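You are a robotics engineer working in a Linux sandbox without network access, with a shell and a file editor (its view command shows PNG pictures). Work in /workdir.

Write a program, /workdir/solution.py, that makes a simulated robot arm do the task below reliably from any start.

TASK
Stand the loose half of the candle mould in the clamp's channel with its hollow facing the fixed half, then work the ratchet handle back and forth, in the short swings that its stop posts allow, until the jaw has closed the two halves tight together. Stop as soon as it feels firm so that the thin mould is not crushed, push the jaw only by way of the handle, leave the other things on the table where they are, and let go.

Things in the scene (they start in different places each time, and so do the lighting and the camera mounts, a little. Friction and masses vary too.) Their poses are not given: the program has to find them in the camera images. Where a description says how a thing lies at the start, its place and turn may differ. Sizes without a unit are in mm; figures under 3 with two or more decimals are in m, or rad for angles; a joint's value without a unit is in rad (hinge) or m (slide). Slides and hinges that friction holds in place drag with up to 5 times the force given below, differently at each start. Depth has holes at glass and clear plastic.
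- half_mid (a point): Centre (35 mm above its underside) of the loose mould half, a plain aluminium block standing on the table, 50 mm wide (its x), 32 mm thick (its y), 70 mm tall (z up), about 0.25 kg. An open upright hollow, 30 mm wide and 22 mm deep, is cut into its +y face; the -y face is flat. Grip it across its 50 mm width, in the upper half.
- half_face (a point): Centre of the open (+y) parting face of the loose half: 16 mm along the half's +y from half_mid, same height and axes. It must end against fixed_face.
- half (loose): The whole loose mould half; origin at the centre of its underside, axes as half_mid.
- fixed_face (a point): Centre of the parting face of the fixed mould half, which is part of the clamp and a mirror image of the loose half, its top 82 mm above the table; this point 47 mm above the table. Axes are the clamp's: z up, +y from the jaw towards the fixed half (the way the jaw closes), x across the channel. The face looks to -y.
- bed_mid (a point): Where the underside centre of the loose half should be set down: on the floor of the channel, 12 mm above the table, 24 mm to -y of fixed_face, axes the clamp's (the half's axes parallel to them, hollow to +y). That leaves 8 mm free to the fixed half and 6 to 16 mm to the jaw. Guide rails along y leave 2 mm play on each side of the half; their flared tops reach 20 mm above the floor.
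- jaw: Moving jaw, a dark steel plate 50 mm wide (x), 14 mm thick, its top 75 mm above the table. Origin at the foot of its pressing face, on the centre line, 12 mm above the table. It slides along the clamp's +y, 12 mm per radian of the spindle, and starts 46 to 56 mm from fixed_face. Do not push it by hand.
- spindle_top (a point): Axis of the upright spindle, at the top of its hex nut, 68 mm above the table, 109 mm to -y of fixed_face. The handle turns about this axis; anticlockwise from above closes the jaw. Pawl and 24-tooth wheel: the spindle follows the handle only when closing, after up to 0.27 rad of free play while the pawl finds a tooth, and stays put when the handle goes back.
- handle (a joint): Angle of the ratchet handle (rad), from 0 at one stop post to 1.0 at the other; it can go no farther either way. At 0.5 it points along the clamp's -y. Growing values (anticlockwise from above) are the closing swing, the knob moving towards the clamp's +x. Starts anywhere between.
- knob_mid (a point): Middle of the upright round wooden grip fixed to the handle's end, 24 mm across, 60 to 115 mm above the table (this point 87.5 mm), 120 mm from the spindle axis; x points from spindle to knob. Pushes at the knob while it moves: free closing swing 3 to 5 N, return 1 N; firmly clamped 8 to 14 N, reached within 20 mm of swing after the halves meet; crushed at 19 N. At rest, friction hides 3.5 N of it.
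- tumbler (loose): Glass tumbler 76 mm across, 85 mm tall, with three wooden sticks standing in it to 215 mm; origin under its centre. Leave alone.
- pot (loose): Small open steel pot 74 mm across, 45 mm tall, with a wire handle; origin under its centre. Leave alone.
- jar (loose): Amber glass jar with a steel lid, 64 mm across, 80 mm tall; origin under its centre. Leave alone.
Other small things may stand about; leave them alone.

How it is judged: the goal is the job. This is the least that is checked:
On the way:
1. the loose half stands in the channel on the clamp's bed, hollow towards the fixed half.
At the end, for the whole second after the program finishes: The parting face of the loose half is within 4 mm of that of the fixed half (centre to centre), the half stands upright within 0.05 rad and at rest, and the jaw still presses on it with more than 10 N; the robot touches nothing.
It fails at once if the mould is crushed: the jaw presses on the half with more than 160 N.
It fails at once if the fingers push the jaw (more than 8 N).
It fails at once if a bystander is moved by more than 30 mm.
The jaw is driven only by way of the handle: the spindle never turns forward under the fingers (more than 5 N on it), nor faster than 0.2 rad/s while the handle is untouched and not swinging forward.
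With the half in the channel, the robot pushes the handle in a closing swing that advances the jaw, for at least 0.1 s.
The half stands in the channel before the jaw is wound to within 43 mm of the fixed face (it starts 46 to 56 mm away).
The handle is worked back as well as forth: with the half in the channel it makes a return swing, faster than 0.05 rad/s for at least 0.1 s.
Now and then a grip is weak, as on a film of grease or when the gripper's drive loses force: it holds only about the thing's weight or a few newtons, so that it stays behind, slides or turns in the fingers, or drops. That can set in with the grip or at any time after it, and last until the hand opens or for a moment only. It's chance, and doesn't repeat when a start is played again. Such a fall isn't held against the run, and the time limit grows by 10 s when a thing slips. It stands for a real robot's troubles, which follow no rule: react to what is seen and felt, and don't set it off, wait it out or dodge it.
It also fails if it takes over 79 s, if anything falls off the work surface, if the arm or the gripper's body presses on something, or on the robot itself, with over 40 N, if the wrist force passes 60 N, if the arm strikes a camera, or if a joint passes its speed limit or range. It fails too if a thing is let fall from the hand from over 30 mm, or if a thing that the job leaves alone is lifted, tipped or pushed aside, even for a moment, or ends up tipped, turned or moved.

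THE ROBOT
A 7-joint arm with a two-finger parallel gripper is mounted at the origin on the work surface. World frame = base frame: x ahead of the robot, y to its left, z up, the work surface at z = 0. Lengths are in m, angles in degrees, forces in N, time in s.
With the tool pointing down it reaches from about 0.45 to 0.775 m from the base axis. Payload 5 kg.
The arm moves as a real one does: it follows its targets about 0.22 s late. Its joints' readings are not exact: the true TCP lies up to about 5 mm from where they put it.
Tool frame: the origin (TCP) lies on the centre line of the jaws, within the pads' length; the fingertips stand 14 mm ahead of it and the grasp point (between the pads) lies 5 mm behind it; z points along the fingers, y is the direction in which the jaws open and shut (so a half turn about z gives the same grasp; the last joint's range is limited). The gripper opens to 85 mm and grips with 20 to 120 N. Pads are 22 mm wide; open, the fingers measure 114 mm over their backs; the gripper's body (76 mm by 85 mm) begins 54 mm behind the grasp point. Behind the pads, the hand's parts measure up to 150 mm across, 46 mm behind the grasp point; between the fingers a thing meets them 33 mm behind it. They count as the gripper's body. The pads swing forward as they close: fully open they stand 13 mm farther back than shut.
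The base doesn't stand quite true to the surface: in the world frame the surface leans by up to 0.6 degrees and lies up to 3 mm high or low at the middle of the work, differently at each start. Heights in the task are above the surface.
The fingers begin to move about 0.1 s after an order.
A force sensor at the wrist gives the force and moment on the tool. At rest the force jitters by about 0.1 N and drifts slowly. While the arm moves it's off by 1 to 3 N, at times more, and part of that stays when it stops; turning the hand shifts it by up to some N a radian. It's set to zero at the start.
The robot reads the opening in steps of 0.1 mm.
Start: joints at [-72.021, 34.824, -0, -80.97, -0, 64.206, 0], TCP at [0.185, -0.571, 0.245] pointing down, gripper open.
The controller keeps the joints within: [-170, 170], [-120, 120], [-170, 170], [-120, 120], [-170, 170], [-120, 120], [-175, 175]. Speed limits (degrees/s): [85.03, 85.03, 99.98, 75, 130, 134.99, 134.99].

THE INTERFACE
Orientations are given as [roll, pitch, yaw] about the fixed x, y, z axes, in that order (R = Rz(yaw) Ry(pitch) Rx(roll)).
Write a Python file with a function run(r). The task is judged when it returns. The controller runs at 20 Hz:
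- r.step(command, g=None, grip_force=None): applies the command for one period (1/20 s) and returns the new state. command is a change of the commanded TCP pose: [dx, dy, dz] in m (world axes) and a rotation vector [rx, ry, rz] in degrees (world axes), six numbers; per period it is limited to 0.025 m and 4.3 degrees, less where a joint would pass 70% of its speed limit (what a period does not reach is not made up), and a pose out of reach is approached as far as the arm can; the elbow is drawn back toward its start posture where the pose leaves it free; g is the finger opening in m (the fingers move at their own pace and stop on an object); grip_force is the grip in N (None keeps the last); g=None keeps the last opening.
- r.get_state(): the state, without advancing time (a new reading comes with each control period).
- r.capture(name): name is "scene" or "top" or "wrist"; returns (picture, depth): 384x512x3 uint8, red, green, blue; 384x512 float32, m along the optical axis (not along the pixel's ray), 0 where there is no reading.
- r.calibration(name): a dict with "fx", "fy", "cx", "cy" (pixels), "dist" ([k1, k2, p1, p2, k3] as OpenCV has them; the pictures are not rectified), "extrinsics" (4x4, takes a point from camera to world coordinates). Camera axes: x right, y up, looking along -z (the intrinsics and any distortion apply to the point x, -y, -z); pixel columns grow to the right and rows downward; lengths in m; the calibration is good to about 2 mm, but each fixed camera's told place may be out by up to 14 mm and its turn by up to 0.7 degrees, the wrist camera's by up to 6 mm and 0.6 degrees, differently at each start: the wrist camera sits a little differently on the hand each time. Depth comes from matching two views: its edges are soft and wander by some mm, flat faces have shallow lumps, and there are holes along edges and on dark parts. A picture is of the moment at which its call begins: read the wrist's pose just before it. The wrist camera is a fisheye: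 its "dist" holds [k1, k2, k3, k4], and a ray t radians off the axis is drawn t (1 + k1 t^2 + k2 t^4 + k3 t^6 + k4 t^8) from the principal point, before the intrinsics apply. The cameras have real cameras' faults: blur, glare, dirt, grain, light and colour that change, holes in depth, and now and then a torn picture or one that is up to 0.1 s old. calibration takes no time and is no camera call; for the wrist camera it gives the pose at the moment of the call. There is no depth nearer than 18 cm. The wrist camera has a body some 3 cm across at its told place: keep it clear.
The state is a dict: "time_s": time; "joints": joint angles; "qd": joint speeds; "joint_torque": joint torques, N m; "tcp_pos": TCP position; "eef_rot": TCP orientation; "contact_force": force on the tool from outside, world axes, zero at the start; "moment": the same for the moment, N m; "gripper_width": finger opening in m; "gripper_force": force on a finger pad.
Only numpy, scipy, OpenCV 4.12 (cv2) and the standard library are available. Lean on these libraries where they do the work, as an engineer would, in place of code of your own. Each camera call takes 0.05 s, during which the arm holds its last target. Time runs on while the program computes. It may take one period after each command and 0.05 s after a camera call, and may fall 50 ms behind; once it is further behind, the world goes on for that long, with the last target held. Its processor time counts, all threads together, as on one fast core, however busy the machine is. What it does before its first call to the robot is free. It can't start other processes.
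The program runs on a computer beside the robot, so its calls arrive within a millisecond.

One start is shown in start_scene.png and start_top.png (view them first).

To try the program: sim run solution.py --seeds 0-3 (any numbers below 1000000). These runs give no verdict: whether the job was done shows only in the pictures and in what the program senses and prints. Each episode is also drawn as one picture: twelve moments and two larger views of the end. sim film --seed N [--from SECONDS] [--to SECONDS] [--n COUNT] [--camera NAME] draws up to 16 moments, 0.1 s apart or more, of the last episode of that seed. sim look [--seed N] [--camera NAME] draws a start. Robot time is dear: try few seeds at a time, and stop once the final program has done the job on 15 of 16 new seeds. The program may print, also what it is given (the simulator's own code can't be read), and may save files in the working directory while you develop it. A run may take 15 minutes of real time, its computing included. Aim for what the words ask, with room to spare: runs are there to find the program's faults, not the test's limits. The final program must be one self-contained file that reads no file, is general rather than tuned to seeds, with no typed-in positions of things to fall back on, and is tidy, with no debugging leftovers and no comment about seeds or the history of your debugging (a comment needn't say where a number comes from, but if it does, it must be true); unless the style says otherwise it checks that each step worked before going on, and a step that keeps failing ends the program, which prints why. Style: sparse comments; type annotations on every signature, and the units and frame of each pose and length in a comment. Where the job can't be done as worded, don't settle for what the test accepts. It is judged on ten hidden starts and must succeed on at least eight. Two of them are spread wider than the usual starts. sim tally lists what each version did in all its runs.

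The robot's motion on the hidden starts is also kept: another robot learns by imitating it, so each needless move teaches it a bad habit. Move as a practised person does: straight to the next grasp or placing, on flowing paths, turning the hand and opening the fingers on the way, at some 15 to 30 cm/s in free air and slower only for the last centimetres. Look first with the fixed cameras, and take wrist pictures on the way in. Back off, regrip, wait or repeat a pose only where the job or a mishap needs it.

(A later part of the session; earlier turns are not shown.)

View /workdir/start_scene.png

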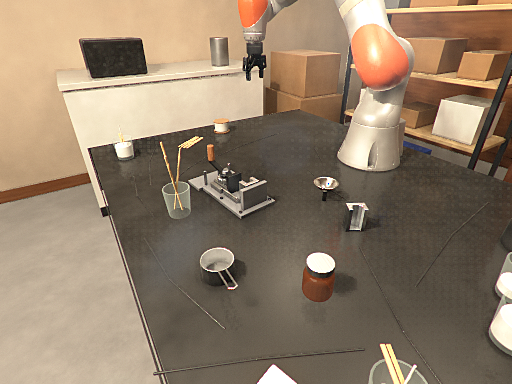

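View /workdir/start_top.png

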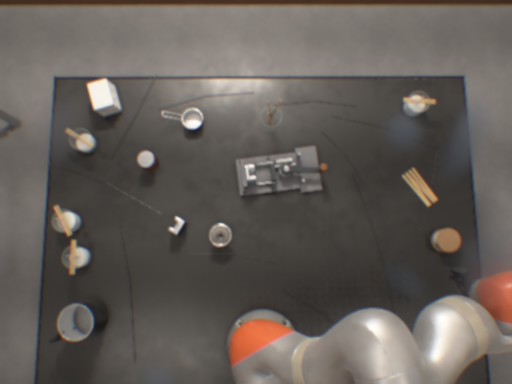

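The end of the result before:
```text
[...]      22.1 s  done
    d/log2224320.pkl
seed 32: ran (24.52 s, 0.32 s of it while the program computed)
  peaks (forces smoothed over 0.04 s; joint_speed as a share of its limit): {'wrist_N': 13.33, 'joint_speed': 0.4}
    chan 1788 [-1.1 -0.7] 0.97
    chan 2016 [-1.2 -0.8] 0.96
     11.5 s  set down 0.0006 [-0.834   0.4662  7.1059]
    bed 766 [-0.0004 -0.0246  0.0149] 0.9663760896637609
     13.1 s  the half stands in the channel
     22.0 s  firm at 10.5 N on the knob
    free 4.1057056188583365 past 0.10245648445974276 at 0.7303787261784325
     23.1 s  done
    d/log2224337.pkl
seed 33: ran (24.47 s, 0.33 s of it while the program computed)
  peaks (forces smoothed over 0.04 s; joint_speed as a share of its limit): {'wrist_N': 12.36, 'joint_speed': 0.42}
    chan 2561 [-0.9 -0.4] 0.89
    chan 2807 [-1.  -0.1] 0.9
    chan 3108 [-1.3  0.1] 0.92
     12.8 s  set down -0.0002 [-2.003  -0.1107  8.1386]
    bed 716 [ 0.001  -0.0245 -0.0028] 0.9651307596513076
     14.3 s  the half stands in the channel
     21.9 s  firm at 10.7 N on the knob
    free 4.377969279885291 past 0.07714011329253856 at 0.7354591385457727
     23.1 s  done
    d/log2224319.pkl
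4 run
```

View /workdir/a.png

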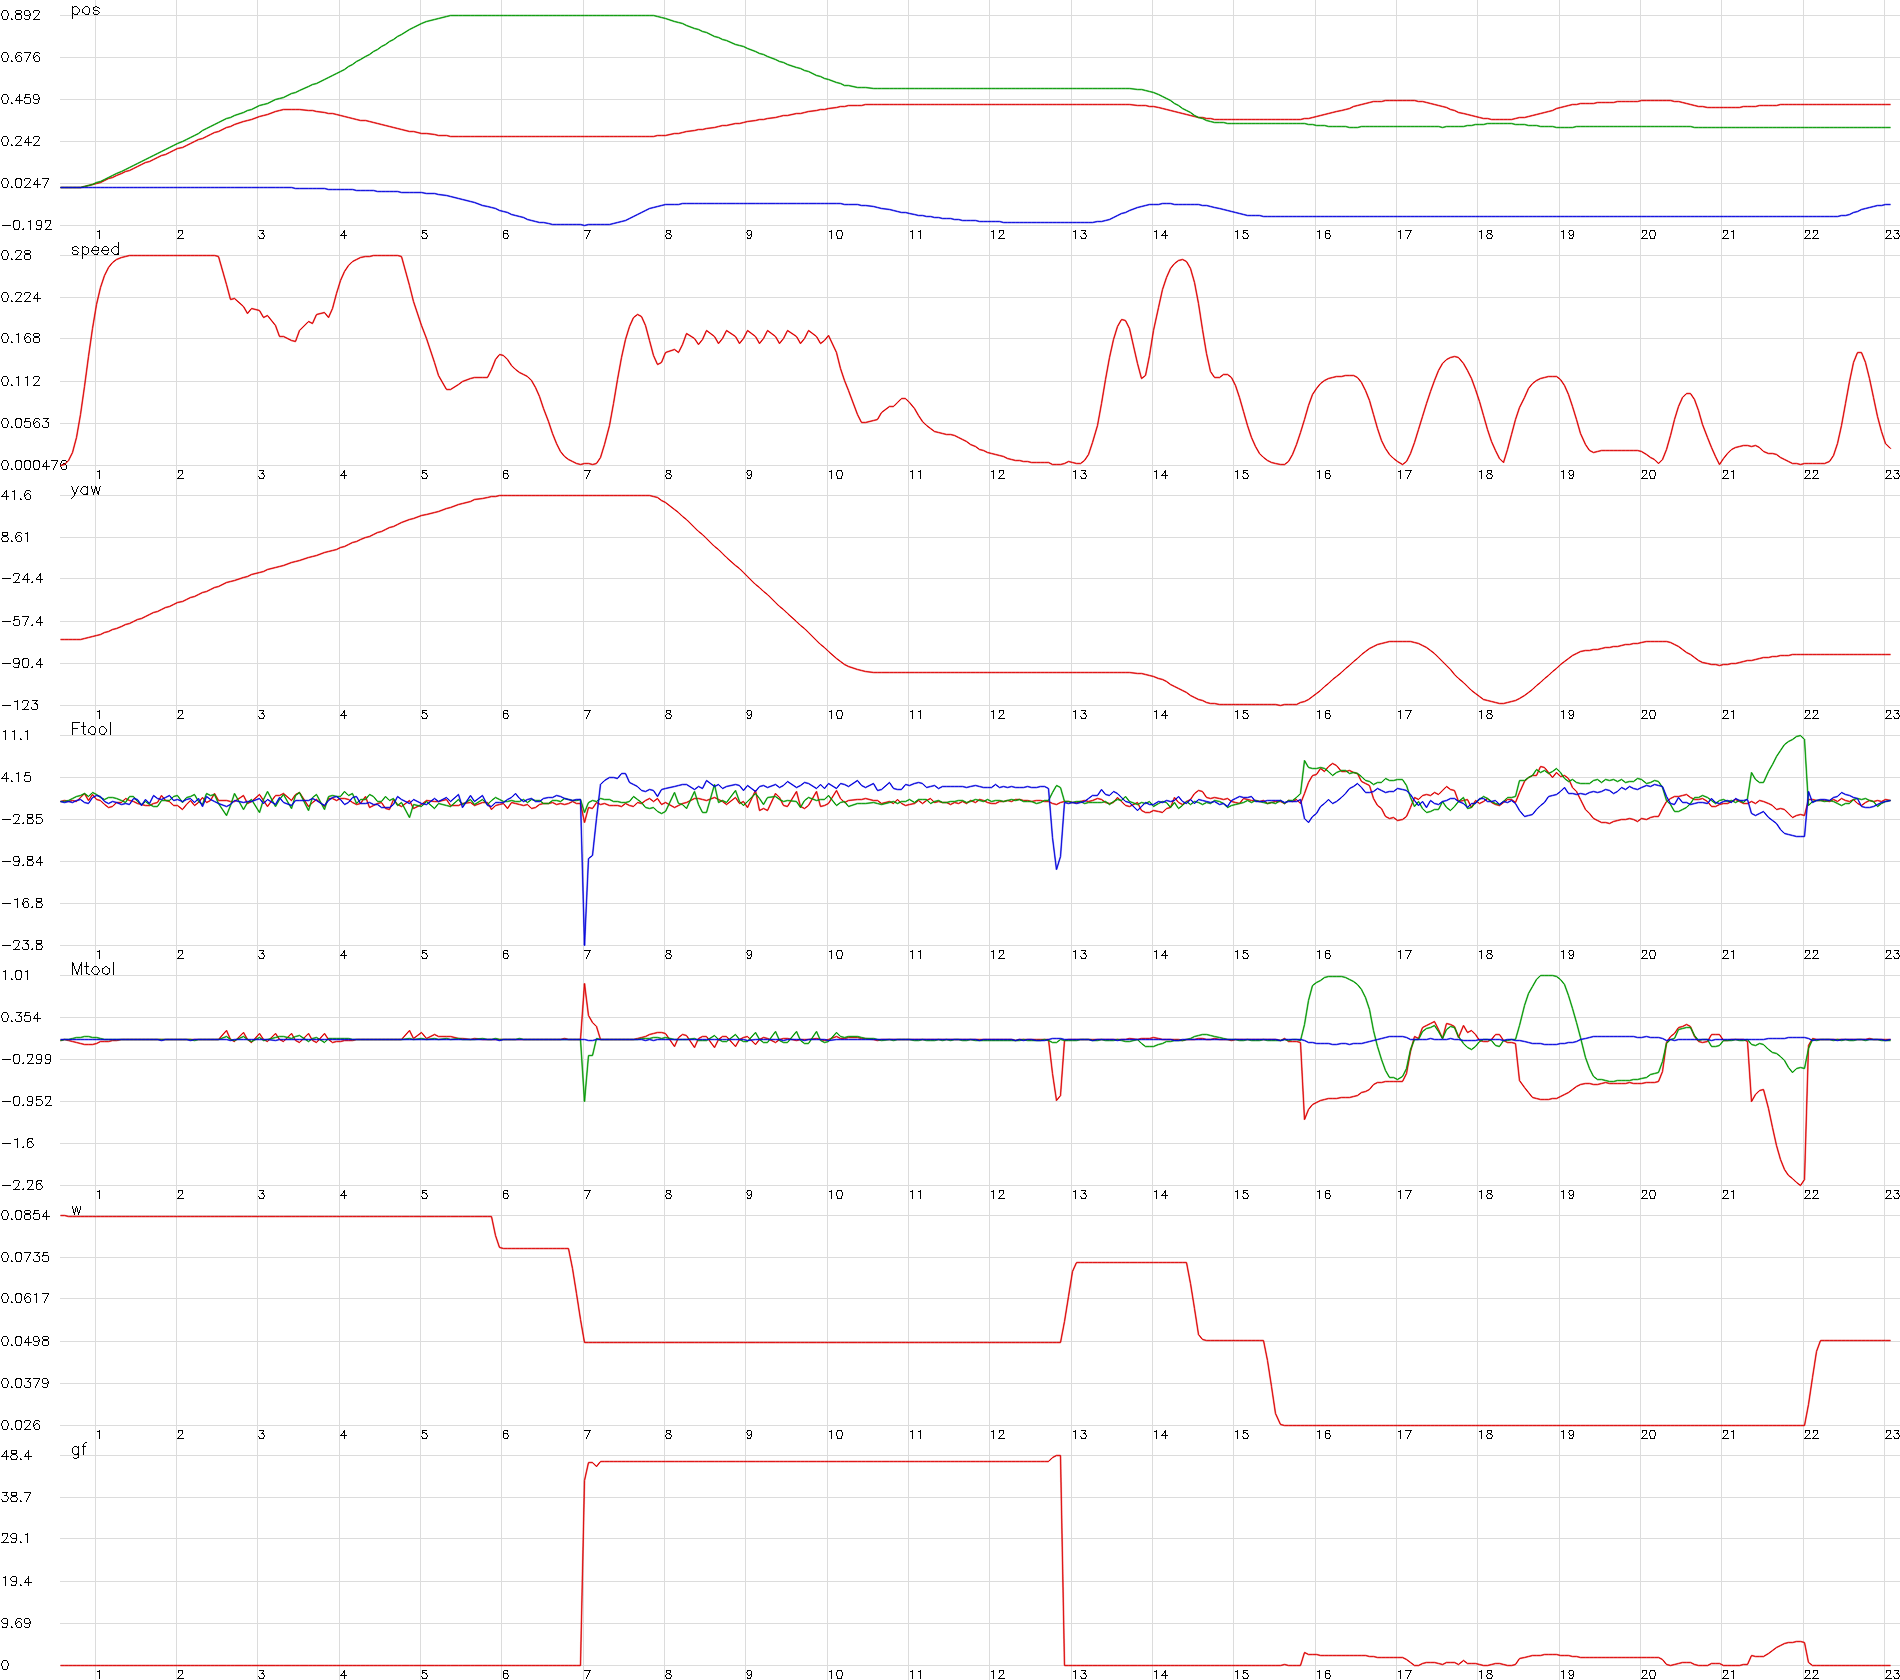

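```bash
cd /workdir; grep -v '#DBG' src.py > solution.py; (cat solution.py; cat <<'E'

def run(r):
    j=Job(r);j.do();a=j.arm
    a.wait(1.0);h=j.handle
    a.glide(j.at_knob(h-.02),.1);a.arrive();j.handle=h-.02;j.steer_knob();a.wait(.6)
    j.swing_back(h-.09);out=[]
    while 2*a.squeeze<10.5 and j.handle<h+.02:
        j.handle+=.001;j.steer_knob()
        x,y,_=local(a.pose[:3],j.clamp)-SPINDLE;out.append((round(float(np.arctan2(x,-y)+.5-h)*120,2),round(2*a.squeeze,1)))
    print(out[-50::2]);a.release(.05);a.rise(.17);a.glide(j.at_clamp(np.array([0,-.01,.15])));a.arrive()
    cv2.imwrite('b.png',cv2.resize(r.capture('wrist')[0][...,::-1],None,fx=2,fy=2))
E
) > dev.py; sim run dev.py --seeds 2-2; awk 'length>100' solution.py; python3 -m pyflakes solution.py 2>&1 | head; sed -n '/^class Job/,$p' solution.py
```

View /workdir/b.png

```text
seed 2: ran (34.67 s, 0.22 s of it while the program computed)
  peaks (forces smoothed over 0.04 s; joint_speed as a share of its limit): {'wrist_N': 19.2, 'joint_speed': 0.52}
  printed:
      4.2 s  clamp at [ 0.622  0.047 -0.211], gap 0.0523 m, handle 0.51 rad
     13.8 s  the half stands in the channel
     22.1 s  firm at 10.8 N on the knob
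     23.2 s  done
    [(-5.45, 0.4), (-5.21, 0.4), (-4.97, 0.4), (-4.74, 0.4), (-4.49, 0.4), (-4.25, 0.5), (-4.05, 1.1), (-3.86, 1.8), (-3.67, 2.5), (-3.48, 3.2), (-3.29, 3.9), (-3.1, 4.7), (-2.92, 5.5), (-2.73, 6.2), (-2.54, 6.9), (-2.33, 7.2), (-2.11, 7.6), (-1.9, 8.0), (-1.68, 8.3), (-1.47, 8.7), (-1.26, 9.0), (-1.04, 9.4), (-0.82, 9.8), (-0.61, 10.1), (-0.4, 10.5)]
seed 2 drawn, picture: /workdir/pics/film_61_2.png
1 run
class Job:
    def __init__(self, r: Any) -> None:
        self.clamp_template = Template(clamp_shape, 0.26, 0.012, handle_sweep)
        self.half_template = Template(half_shape, 0.052, 0.018)
        self.arm = Arm(r)
        self.wrist, self.top = Camera(r, "wrist", 2), Camera(r, "top", 1)
        self.scene = Camera(r, "scene", 1)
        self.clamp = np.zeros(3)  # world x, y (m), yaw (rad) of the clamp frame
        self.gap, self.handle = 0.051, 0.5  # m, rad
        self.half = Half(np.zeros(3), np.eye(3))
        self.clamp_table = self.half_table = 0.0  # world z of the table under each, m
        self.candidates: list[Array] = []  # world x, y (m), yaw (rad) where the half may stand
        self.overview = np.zeros((0, 3))  # top camera's levelled world points, m
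        self.clamp_views: list[Sighting] = []
        self.half_views: list[Sighting] = []
        self.grip_yaw = self.bed_yaw = 0.0  # hand yaws, rad
        self.held_width = HALF_SIZE[0]  # m
        self.home: Array | None = None  # world xy from which the half was first taken, m
        self.shifted = self.seated = False

    def say(self, text: str) -> None:
        print(f"{self.arm.state['time_s']:5.1f} s  {text}")

    # ---- looking

    def survey(self) -> None:
        self.wrist.calibrate_on_fingertips()
        self.overview, side = level(self.top.cloud(2))[0], level(self.scene.cloud())[0]
        mismatch, self.clamp = self.clamp_template.best(self.overview, *FIELD)
        if mismatch > 0.5:
            raise Mishap("the top camera shows no clamp")
        cost, yaws = self.half_template.match(self.overview, *FIELD)
        side = side[side[:, 2] > 0.02]
        ranked = []
        for _ in range(8):
            i, j = np.unravel_index(cost.argmin(), cost.shape)
            xy = FIELD[0] + CELL * np.array([i, j])
            heights = side[np.linalg.norm(side[:, :2] - xy, axis=1) < 0.045, 2]
            tall = np.percentile(heights, 90) if len(heights) > 10 else 0.0
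            if not self.near_clamp(xy, 0.01) and 0.38 < np.linalg.norm(xy) < 0.80:
                ranked.append((cost[i, j] + min(abs(tall - 0.068) / 0.03, 0.6), *xy, yaws[i, j]))
            cost[max(i - 10, 0):i + 11, max(j - 10, 0):j + 11] = 9
        if not ranked:
            raise Mishap("the top camera shows no loose half")
        self.candidates = [np.array(entry[1:]) for entry in sorted(ranked)
                           if entry[0] < min(ranked)[0] + 0.5]

    def near_clamp(self, xy: Array, margin: float) -> bool:
        return bool(on_plate(local(np.array([[xy[0], xy[1], 0]]), self.clamp), margin)[0])

    def watch_clamp(self) -> Iterator[None]:
        while True:
            tcp = self.arm.pose
            x, y, _ = local(tcp[:3], self.clamp)
            if np.hypot(x, y + 0.1) < 0.16:
                points, plane = level(self.wrist.cloud())
                mismatch, rough = self.clamp_template.best(
                    points, self.clamp[:2] - 0.044, self.clamp[:2] + 0.044, self.clamp[2], 0.2)
                yield
                values = fit_clamp(points, rough) if mismatch < 0.55 else None
                if values is not None:
                    if self.clamp_views:
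                        values[2] = self.clamp[2] + wrap(values[2] - self.clamp[2])
                    self.clamp_views.append(Sighting(values, plane, tcp))
                    values = np.median([view.values for view in self.clamp_views], axis=0)
                    self.clamp, self.gap, self.handle = values[:3], values[3], values[4]
                    self.clamp_table = table_under(self.clamp_views)
                yield
            yield

    def watch_half(self) -> Iterator[None]:
        while True:
            tcp = self.arm.pose
            if (np.linalg.norm(tcp[:2] - self.half.pose[:2]) < 0.12
                    and tcp[2] > self.half_table + 0.14):
                points, plane = level(self.wrist.cloud())
                found = find_half(points, self.half.pose[:2], 0.06, STANDING)
                if found:
                    self.half_views.append(Sighting(found.pose, plane, tcp))
                    poses = np.array([view.values for view in self.half_views[-5:]])
                    apart = np.abs(wrap(poses[:, None, 2] - poses[:, 2]))
                    yaw = poses[apart.sum(axis=0).argmin(), 2]
                    poses[:, 2] = yaw + wrap(poses[:, 2] - yaw)
                    self.half = replace(found, pose=np.median(poses, axis=0))
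                    self.half_table = table_under(self.half_views)
                yield
            yield

    def watch_load(self, until: Array) -> Iterator[None]:
        """Follow the held half's lower edge, the only part of it far enough off to have depth,
        until the hand is nearly over the hand pose."""
        across = np.cos(self.half.pose[2] + np.pi / 2 - self.arm.lead[3])
        expected = [HALF_SIZE[1] / 2 - across * GRIP_POINT[1], GRIP_POINT[2]]  # tool x, z, m
        while np.linalg.norm(((tcp := self.arm.pose) - until)[:4] * [1, 1, 0, 0.15]) > 0.025:
            if tcp[2] > self.half_table + CARRY_HEIGHT - 0.008:
                p = attitude(tcp).inv().apply(self.wrist.cloud(crisp=True) - tcp[:3])
                p = p[(np.abs(p) < [0.05, 0.026, 0.068]).all(axis=1)]
                if len(p) > 60:
                    off = np.sort(p[:, [0, 2]], axis=0)[-25] - expected
                    self.shifted |= abs(off[0]) > 0.006 or off[1] > 0.0015
                yield from [None] * 3
            yield

    def watch_channel(self) -> Iterator[None]:
        """Correct the clamp's place from close by, with the hand turned as it will set down."""
        start, shifts = self.clamp, [np.zeros(2)]
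        while self.arm.pose[2] > self.clamp_table + 0.135:
            p = local(level(self.wrist.cloud(crisp=True))[0], start)
            x, y, z = p.T
            slot = (np.abs(x) < 0.026) & (y < 0) & (y > -self.gap)
            p = p[on_plate(p) & ~slot & (z > 0.016) & (z < 0.088)]
            if len(p) > 500:
                shift, quality = fit(lambda q, v: clamp_shape(q - [*v, 0], self.gap, self.handle),
                                     p, np.zeros(2), [1e-3, 1e-3], 1200)
                if quality > 0.85 and np.linalg.norm(shift) < 0.005:
                    shifts.append(shift)
                    self.clamp = start + turn(start[2]) @ [*np.median(shifts, axis=0), 0]
            yield from [None] * 3

    def watch_bed(self) -> Iterator[None]:
        for _ in range(5):
            while self.arm.pose[2] < self.clamp_table + 0.122:
                yield
            if stands_in_channel(local(level(self.wrist.cloud())[0], self.clamp), self.gap):
                self.seated = True
                return
            yield

    def look_from(self, xy: Array, yaw: float, height: float) -> tuple[Array, Array]:
        """Levelled points and table plane seen with the TCP at a world xy (m) and yaw (rad)."""
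        self.arm.glide(np.r_[xy, self.half_table + height, yaw, 0])
        self.arm.arrive()
        return level(self.wrist.cloud(2, crisp=True))

    def room(self, xy: Array) -> Array:
        """Distance (m) from world xy places (n, 2) to the nearest thing other than the half."""
        height = cv2.medianBlur(height_map(self.overview, *FIELD), 5)
        grid = FIELD[0] + CELL * np.indices(height.shape).reshape(2, -1).T
        free = (np.abs(height.ravel()) < 0.02) | (np.linalg.norm(grid - self.home, axis=1) < 0.06)
        free &= ~on_plate(local(np.c_[grid, np.zeros(len(grid))], self.clamp))
        distance = cv2.distanceTransform(np.uint8(free).reshape(height.shape), cv2.DIST_L2, 3)
        cells = np.clip(np.round((xy - FIELD[0]) / CELL), 0, np.array(height.shape) - 1)
        return CELL * distance[tuple(cells.astype(int).T)]

    def room_to_lean(self, xy: Array, along: Array) -> Array:
        """Spare distance (m) at world xy places for the hand to lean both ways along a line."""
        steps = np.array([-0.14, -0.08, 0, 0.08, 0.14])[:, None, None]
        room = self.room((xy + steps * along).reshape(-1, 2)).reshape(len(steps), -1)
        return (room - np.array([0.04, 0.07, 0.085, 0.07, 0.04])[:, None]).min(axis=0)

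    def free_spot(self, near: Array, leaning: bool) -> Array:
        """A world xy (m) close to near with room to put the half down."""
        spots = near + 0.01 * (np.indices((51, 51)).reshape(2, -1).T - 25)
        reach = np.linalg.norm(spots, axis=1)
        if leaning:
            spare = self.room_to_lean(spots, spots[:, ::-1] * [-1, 1] / reach[:, None])
        else:
            spare = self.room(spots) - 0.075
        cost = np.linalg.norm(spots - near, axis=1) - 20 * np.minimum(spare, 0)
        return spots[np.where((reach > 0.47) & (reach < 0.68), cost, 9).argmin()]

    # ---- hand poses

    def choose_grip(self) -> None:
        """Of the two ways to grip the half, take the one with the least turning in range."""
        xy, yaw = self.half.pose[:2], self.half.pose[2]
        options = []
        for grip in yaw + np.pi / 2 + np.pi * np.arange(-4, 4):
            bed = self.yaw_at_bed(grip)
            if abs(grip - bearing(xy)) < 2.65:
                turning = 0.5 * abs(grip - self.arm.lead[3]) + abs(bed - grip)
                options.append((turning + np.pi * self.overwound(bed), grip))
        self.grip_yaw = min(options)[1]

    def yaw_at_bed(self, grip: float) -> float:
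        """The hand yaw (rad) that turns the half, gripped at that yaw, to face the fixed half."""
        ahead = bearing(self.clamp)
        yaw = ahead + wrap(grip + self.clamp[2] - self.half.pose[2] - ahead)
        return yaw + wrap(self.clamp[2] + np.pi / 2 - yaw, np.pi)

    def overwound(self, yaw: float) -> bool:
        """Whether swinging the handle about this hand yaw (rad) would exhaust the last joint."""
        return abs(yaw - bearing(self.at_knob(0.5))) + 0.45 > 2.85

    def at_half(self, height: float) -> Array:
        xy, yaw = self.half.pose[:2], self.half.pose[2]
        return np.r_[xy + (turn(yaw) @ GRIP_POINT)[:2], self.half_table + height,
                     self.grip_yaw + wrap(yaw + np.pi / 2 - self.grip_yaw, np.pi), 0]

    def at_clamp(self, point: Array, swing: float = 0.0) -> Array:
        """point: clamp frame, m; swing: the hand's turn from its yaw at the bed, rad."""
        xyz = turn(self.clamp[2]) @ point + [*self.clamp[:2], self.clamp_table]
        return np.r_[xyz, self.bed_yaw + swing, 0]

    def at_knob(self, angle: float, height: float = KNOB_HEIGHT) -> Array:
        return self.at_clamp(SPINDLE + turn(angle - 0.5) @ [0, -KNOB_ARM, height], angle - 0.5)

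    # ---- moving the half

    def pass_clamp(self) -> None:
        """Head for the half by way of the clamp, measuring the clamp in passing."""
        arm, rough = self.arm, self.clamp
        over = self.at_clamp(np.array([0, -0.06, 0]))[:2]
        first, second = (np.linalg.norm(over - xy[:2]) for xy in (arm.lead, self.half.pose))
        yaw = arm.lead[3] + (self.grip_yaw - arm.lead[3]) * first / (first + second)
        arm.watcher = self.watch_clamp()
        arm.glide(np.r_[over, arm.lead[2], yaw, 0])
        arm.glide(self.at_half(LOOK_HEIGHT), until=lambda: local(arm.pose[:3], self.clamp)[1] > 0)
        if len(self.clamp_views) < 3:
            arm.glide(np.r_[self.at_clamp(SPINDLE + [0, 0, 0.24])[:3], arm.lead[3:]])
            if not arm.wait(3.0, lambda: len(self.clamp_views) >= 3):
                raise Failure("the wrist camera cannot make out the clamp")
        # The top camera's error at the clamp is much the same elsewhere.
        shift = np.append(self.clamp[:2] - rough[:2], 0)
        self.overview = self.overview + shift
        self.candidates = [pose + shift for pose in self.candidates]
        self.half.pose, self.half_table = self.half.pose + shift, self.clamp_table
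        self.say(f"clamp at {self.clamp.round(3)}, gap {self.gap:.4f} m, "
                 f"handle {self.handle:.2f} rad")

    def holding(self) -> bool:
        return abs(self.arm.width - self.held_width) < 0.004

    def slipping(self) -> bool:
        return self.shifted or not self.holding() or self.arm.squeeze < 0.8 * GRIP_FORCE

    def grasp(self, goal: Callable[[], Array], width: float) -> None:
        """Come down on the hand pose and close on a width of the half, m."""
        arm = self.arm
        arm.opening, before = min(width + 0.026, 0.085), arm.force[2]
        if arm.glide(goal, 0.12, lambda: arm.force[2] - before > 10):
            arm.jump(arm.pose + 0.005 * UP)
            raise Mishap("the fingers met something on the way down")
        arm.arrive()
        arm.opening, self.held_width, self.shifted = 0.0, width, False
        arm.wait(0.6, lambda: arm.squeeze > 0.9 * GRIP_FORCE)
        if self.slipping():
            arm.release(0.08)
            raise Mishap("the fingers got no firm hold of the half")

    def pick(self) -> None:
        arm = self.arm
        self.half_views = []
        arm.watcher = self.watch_half()
        height = min(LOOK_HEIGHT, arm.lead[2] - self.half_table)
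        arm.glide(lambda: self.at_half(height))
        arm.glide(lambda: self.at_half(0.15), 0.2)
        if not arm.wait(1.5, lambda: len(self.half_views) >= 3):
            raise Mishap("the wrist camera shows no standing half")
        arm.glide(lambda: self.at_half(0.10), 0.2)
        arm.watcher = iter(())
        if self.home is None:
            self.home = self.half.pose[:2]
        self.grasp(lambda: self.at_half(GRIP_POINT[2]), HALF_SIZE[0])

    def carry(self, *legs: tuple[Array, float]) -> None:
        """Lift the half and follow legs of hand pose and speed (m/s); deal with a slip."""
        arm, start = self.arm, self.arm.lead
        slipped = (arm.rise(legs[0][0][2], self.slipping)
                   or any(arm.glide(goal, speed, self.slipping) for goal, speed in legs))
        arm.watcher = iter(())
        if not slipped:
            return
        if np.linalg.norm((arm.pose - start)[:3]) < 0.006:  # low enough to let go
            arm.opening = 0.085
            raise Mishap("the half stayed behind")
        arm.jump((arm.pose + arm.sent[0]) / 2)
        self.put_aside(start)
        raise Mishap("the half slipped")

    def put_aside(self, start: Array) -> None:
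        """Put a badly held half on the table; start is the hand pose at which it was taken."""
        arm = self.arm

        def dropped() -> bool:
            return not self.holding()

        if not arm.wait(0.1, dropped):
            spot = start[:2]
            if np.linalg.norm(arm.lead[:2] - spot) > 0.03:
                spot = self.free_spot(arm.lead[:2], leaning=False)
                arm.rise(self.half_table + CARRY_HEIGHT + 0.01, dropped)
            if not arm.glide(np.r_[spot, arm.lead[2:]], FAST, dropped):
                self.lower(np.r_[spot, start[2], arm.lead[3:]], SLIDE)
        self.half.pose = np.append(arm.pose[:2], 0)
        self.let_go()

    def lower(self, goal: Array, doubt: float) -> Array:
        """Lower the half until it touches, which is expected at the hand pose or up to doubt (m)
        above it. Returns the world force of the touch, N."""
        arm, wary = self.arm, doubt >= SLIDE
        before = arm.force.copy()

        def touching() -> bool:
            return arm.force[2] - before[2] > 3.5 or not self.holding()

        def stop() -> bool:
            return touching() or (self.slipping() and not wary)

        # Heights over the goal (m) and speeds (m/s): the arm is stiff and answers late.
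        legs = ((doubt + 0.031, 0.13), (doubt + 0.006, 0.04), (doubt, 0.015),
                (-0.006, 0.007 if wary else 0.004))
        stopped = any(arm.glide(goal + height * UP, speed, stop)
                      for height, speed in legs if arm.lead[2] > goal[2] + height)
        if (stopped or arm.wait(0.4, stop)) and not touching():
            self.shifted = True
            arm.jump(np.r_[arm.sent[0, :2], arm.pose[2], arm.sent[0, 3:]])
            arm.glide(np.r_[goal[:2], arm.lead[2], goal[3:]], 0.1)
            return self.lower(goal, SLIDE)
        return arm.force - before

    def let_go(self) -> None:
        self.arm.opening = min(self.held_width + 0.022, 0.085)
        self.arm.jump(self.arm.pose + 0.001 * UP)
        self.arm.release(self.arm.opening)

    def place(self) -> None:
        arm, start = self.arm, self.arm.lead
        self.bed_yaw = self.yaw_at_bed(start[3])
        spot = BED + GRIP_POINT  # TCP, clamp frame, m
        spot[1] = GRIP_POINT[1] + (BED[1] - self.gap / 2) / 2
        arm.watcher = chain(self.watch_load(self.at_clamp(spot)), self.watch_channel())
        self.carry(*((self.at_clamp(np.append(spot[:2], height)), speed)
                     for height, speed in ((CARRY_HEIGHT, FAST), (0.14, 0.08), (0.10, 0.13))))
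        self.half.pose = np.append(arm.lead[:2], 0)
        for _ in range(4):
            push = self.lower(self.at_clamp(spot), 0.002) @ turn(self.clamp[2])
            above = arm.pose[2] - self.at_clamp(spot)[2]
            if not self.holding() or above < (SLIDE if self.shifted else 0.006):
                return self.let_go()
            spot[0] += 0.002 * np.sign(push[0])  # step off a rail's flare
            arm.jump(self.at_clamp(spot + [0, 0, above + 0.003]))
            if above > SLIDE:
                break
            arm.wait(0.4)
        self.put_aside(start)
        raise Mishap("the half does not go into the channel")

    # ---- after a mishap

    def search(self) -> None:
        """Look for the half around where it was last known to be."""
        arm, last = self.arm, self.half.pose[:2]
        arm.watcher, arm.opening = iter(()), 0.085
        arm.rise(self.half_table + 0.15)
        yaw = bearing(last) + np.clip(arm.lead[3] - bearing(last), -2.4, 2.4)
        for offset, height in ((0.0, 0.19), (-0.1, 0.26), (0.08, 0.26)):
            xy = last + offset * heading(yaw)
            xy *= np.clip(np.linalg.norm(xy), 0.46, 0.72) / np.linalg.norm(xy)
            points, plane = self.look_from(xy, yaw, height)
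            p = local(points, self.clamp)
            if stands_in_channel(p, self.gap):
                self.seated = True
                return
            found = find_half(points[~on_plate(p, 0.003)], last, 0.25, RESTS)
            if found:
                self.half, self.half_table = found, plane @ [*found.pose[:2], 1]
                return
        raise Failure("the half is neither in the channel nor free on the table")

    def inspect_ends(self) -> None:
        """Look at both ends of a lying half to tell its open top from its closed underside."""
        xy, yaw = self.half.pose[:2], self.half.pose[2]
        hand = bearing(xy) + wrap(yaw + np.pi / 2 - bearing(xy), np.pi)
        stands = sorted((xy - 0.04 * heading(hand) + side * heading(yaw) for side in (-0.12, 0.12)),
                        key=lambda at: np.linalg.norm(at - self.arm.lead[:2]))
        views = [self.look_from(at * np.clip(np.linalg.norm(at), 0.44, 0.74) / np.linalg.norm(at),
                                hand, 0.19)[0] for at in stands]
        self.half = fit_half(np.vstack(views), self.half.pose,
                             rests_of_height(RESTS, self.half.size[2]), 4000)

    def clears_clamp(self, pose: Array, span: float) -> bool:
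        """Whether the hand at this pose, opened for a span (m), keeps off the clamp."""
        # Tool frame, m: corners of the fingertips, the knuckles and the body.
        outline = np.array([[0.011, span / 2 + 0.022, 0.01], [0.014, span / 2 + 0.03, -0.025],
                            [0.018, 0.075, -0.05], [0.038, 0.042, -0.06]])
        points = np.vstack([outline * [x, y, 1] for x in (-1, 0, 1) for y in (-1, -0.7, 0.7, 1)])
        points = attitude(pose).apply(points) + pose[:3] - [0, 0, self.half_table]
        return clamp_shape(local(points, self.clamp), self.gap, self.handle).min() > 0.003

    def roll(self) -> None:
        """Give a fallen half a quarter roll towards standing, with the hand leaning."""
        arm, half = self.arm, self.half
        xy = half.pose[:2]
        # `top` is the world direction (rad) of the side that is to come up.
        if half.lying:
            top, (length, width, height) = half.pose[2] + bearing(half.rest[:, 2]), half.size
        else:
            top, (width, length, height) = half.pose[2] + np.pi / 2, half.size
        spot = self.free_spot(xy, leaning=True)

        def move(start: Array, end: Array, span: float) -> None:
            arm.glide(np.r_[start[:2], self.half_table + CARRY_HEIGHT, start[3:]])
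            self.grasp(lambda: start, span)
            self.carry((np.r_[end[:2], self.half_table + CARRY_HEIGHT, end[3:]], FAST))
            self.half.pose = np.append(spot, 0)
            self.lower(end, 0.004 + length / 2 * reach_tilt(start).magnitude())
            slipped = self.slipping()
            self.let_go()
            if slipped:
                raise Mishap("the half slipped")
            arm.rise(self.half_table + 0.11)

        # The arm has the most room to lean across its own reach.
        across = top + wrap(bearing(spot) + np.pi / 2 - top, np.pi)
        yaw = bearing(xy) + wrap(top + np.pi - bearing(xy))
        here, there = self.room_to_lean(np.array([xy, spot]), heading(np.array([top, across])).T)
        if (abs(wrap(top - bearing(xy) - np.pi / 2, np.pi)) > 0.6
                or not 0.46 < np.linalg.norm(xy) < 0.69 or here < min(there, 0) - 0.015):
            z = self.half_table + height - 0.004
            for grip, span in ((yaw, width), (yaw + np.pi / 2, length)):
                if abs(grip - bearing(xy)) > 2.6:
                    grip -= np.pi * np.sign(grip - bearing(xy))
                if self.clears_clamp(np.r_[xy, z, grip, 0], span):
                    move(np.r_[xy, z, grip, 0], np.r_[spot, z, grip + across - top, 0], span)
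                    break
            else:
                raise Failure("the fallen half is too close to the clamp to be gripped")
            xy, top = spot, across
            yaw = bearing(xy) + wrap(top + np.pi - bearing(xy))
        shift = max(length / 2 - 0.024, 0.006)  # of the grip from the centre, m
        z = self.half_table + max(height - 0.014, 0.021)
        move(np.r_[xy + shift * heading(top), z, yaw, -LEAN],
             np.r_[spot, self.half_table + length / 2 + shift, yaw + across - top, LEAN], width)

    def recover(self) -> None:
        if self.home is None:
            self.candidates.append(self.candidates.pop(0))
            self.half = Half(self.candidates[0], np.eye(3))
            self.arm.rise(self.half_table + 0.245)
        else:
            for _ in range(4):
                self.search()
                if self.seated or self.half.upright:
                    break
                self.say("the half has fallen over")
                if self.half.lying:
                    self.inspect_ends()
                self.roll()
            else:
                raise Failure("the half will not stand up")
        self.choose_grip()

    # ---- working the handle

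    def head_for_knob(self) -> None:
        """Go over the knob, checking on the way up that the half stands in the channel."""
        arm = self.arm
        if self.overwound(self.bed_yaw):
            self.bed_yaw -= np.pi * np.sign(self.bed_yaw)
        if not self.seated:
            arm.watcher = self.watch_bed()
        arm.rise(self.clamp_table + 0.165)
        self.handle = float(np.clip(self.handle, 0.01, 0.99))
        arm.glide(self.at_knob(self.handle, 0.155))
        if not self.seated:
            raise Mishap("the half is not seen in the channel")
        self.say("the half stands in the channel")

    def steer_knob(self) -> None:
        """Command the hand to the handle angle, with the fingers just clear of the knob."""
        goal = self.at_knob(self.handle)
        tilt = max(reach_tilt(pose).magnitude() for pose in (self.arm.pose, goal))
        self.arm.opening = KNOB_WIDTH + KNOB_PLAY + PAD_ON_KNOB * tilt
        self.arm.jump(goal)

    def swing_back(self, to: float) -> None:
        start = self.handle
        for share in np.linspace(0, 1, 5 + round((start - to) / DT))[1:]:
            self.handle = start + (to - start) * (1 - np.cos(np.pi * share)) / 2
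            self.steer_knob()
        self.arm.wait(0.15)

    def swing_forward(self, to_meet: float, free: list[float], zero: Array) -> tuple[float, bool]:
        """One closing swing. to_meet: spindle turn (rad) left until the halves meet; free gathers
        the unloaded pushes (N); zero: world wrist force (N) off the knob. Returns the turn made
        (rad) and whether the clamp is firm."""
        arm, start = self.arm, self.handle
        engaged, rate = start, 0.0  # angle (rad) up to which the pawl found no tooth; rad/s
        for _ in range(round(12 / DT)):
            x, y, _ = local(arm.pose[:3], self.clamp) - SPINDLE
            angle = np.arctan2(x, -y) + 0.5
            at_wrist = (zero - arm.force)[:2] @ heading(self.clamp[2] + angle - 0.5)
            # With only one pad on the knob, the pad reading is half the push.
            push = np.clip(2 * arm.squeeze, at_wrist - WRIST_ERROR, at_wrist + WRIST_ERROR)
            if push < 2.2 and angle < start + TOOTH + 0.04:
                engaged = max(angle, start)
            clear = engaged + to_meet - 0.11  # up to this angle the halves cannot have met
            if engaged + 0.1 < angle < clear:
                free.append(push)
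            firm = FIRM + (min(np.median(free), 8) if len(free) > 5 else 4.0)
            if push > firm + (3 if self.handle - angle > 0.04 else 0):
                self.handle = angle
                self.say(f"firm at {push:.1f} N on the knob")
                return angle - engaged, True
            if angle > SWING[1] - 0.015:
                return SWING[1] - engaged, False
            # Swing briskly while clear; after that, lead by no more than would make it firm.
            rate = min(rate + 4 * DT, 1.0, np.sqrt(6 * max(min(clear, SWING[1]) - self.handle, 0)))
            felt = min(angle + (firm + 2 - push) / KNOB_STIFFNESS / KNOB_ARM, self.handle + 0.012)
            self.handle = min(max(self.handle + rate * DT, felt), SWING[1])
            self.steer_knob()
        raise Failure("the handle does not finish its swing")

    def tighten(self) -> None:
        arm = self.arm
        arm.opening = 0.05
        arm.glide(self.at_knob(self.handle), 0.14)
        arm.arrive()
        zero = arm.force.copy()
        self.steer_knob()
        if not arm.wait(1.0, lambda: arm.width < arm.opening + 0.003):
            raise Failure("the fingers do not close around the knob")
        to_meet = (self.gap - HALF_SIZE[1]) / JAW_PITCH
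        free: list[float] = []
        if self.handle > 0.6:
            self.swing_back(SWING[0])
        for _ in range(7):
            turned, firm = self.swing_forward(to_meet, free, zero)
            to_meet -= turned
            if firm and to_meet > 0.3:
                raise Failure("the handle is firm before the halves can have met")
            if firm:
                return
            teeth = np.clip(np.ceil((to_meet + 0.2) / TOOTH), 1, 3)
            self.swing_back(SWING[0] + (3 - teeth) * TOOTH)
        raise Failure("the clamp does not become firm")

    # ---- the whole

    def persist(self, step: Callable[[], None], tries: int,
                mend: Callable[[], None] | None = None) -> None:
        for attempt in range(tries):
            try:
                if attempt and mend:
                    mend()
                return step()
            except Mishap as reason:
                self.say(str(reason))
                last = reason
        raise Failure(f"{last}, after {tries} tries")

    def load_clamp(self) -> None:
        if not self.seated:
            self.pick()
            self.place()
        self.head_for_knob()

    def do(self) -> None:
        arm = self.arm
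        self.persist(self.survey, 3)
        self.half = Half(self.candidates[0], np.eye(3))
        self.choose_grip()
        self.pass_clamp()
        self.persist(self.load_clamp, 6, self.recover)
        try:
            self.tighten()
        finally:
            arm.opening = 0.05
            arm.jump(arm.pose)
            arm.release(0.05)
            arm.rise(self.clamp_table + 0.16)
            arm.arrive()
        self.say("done")


def run(r: Any) -> None:
    try:
        Job(r).do()
    except Failure as reason:
        print(f"stopped: {reason}")
```

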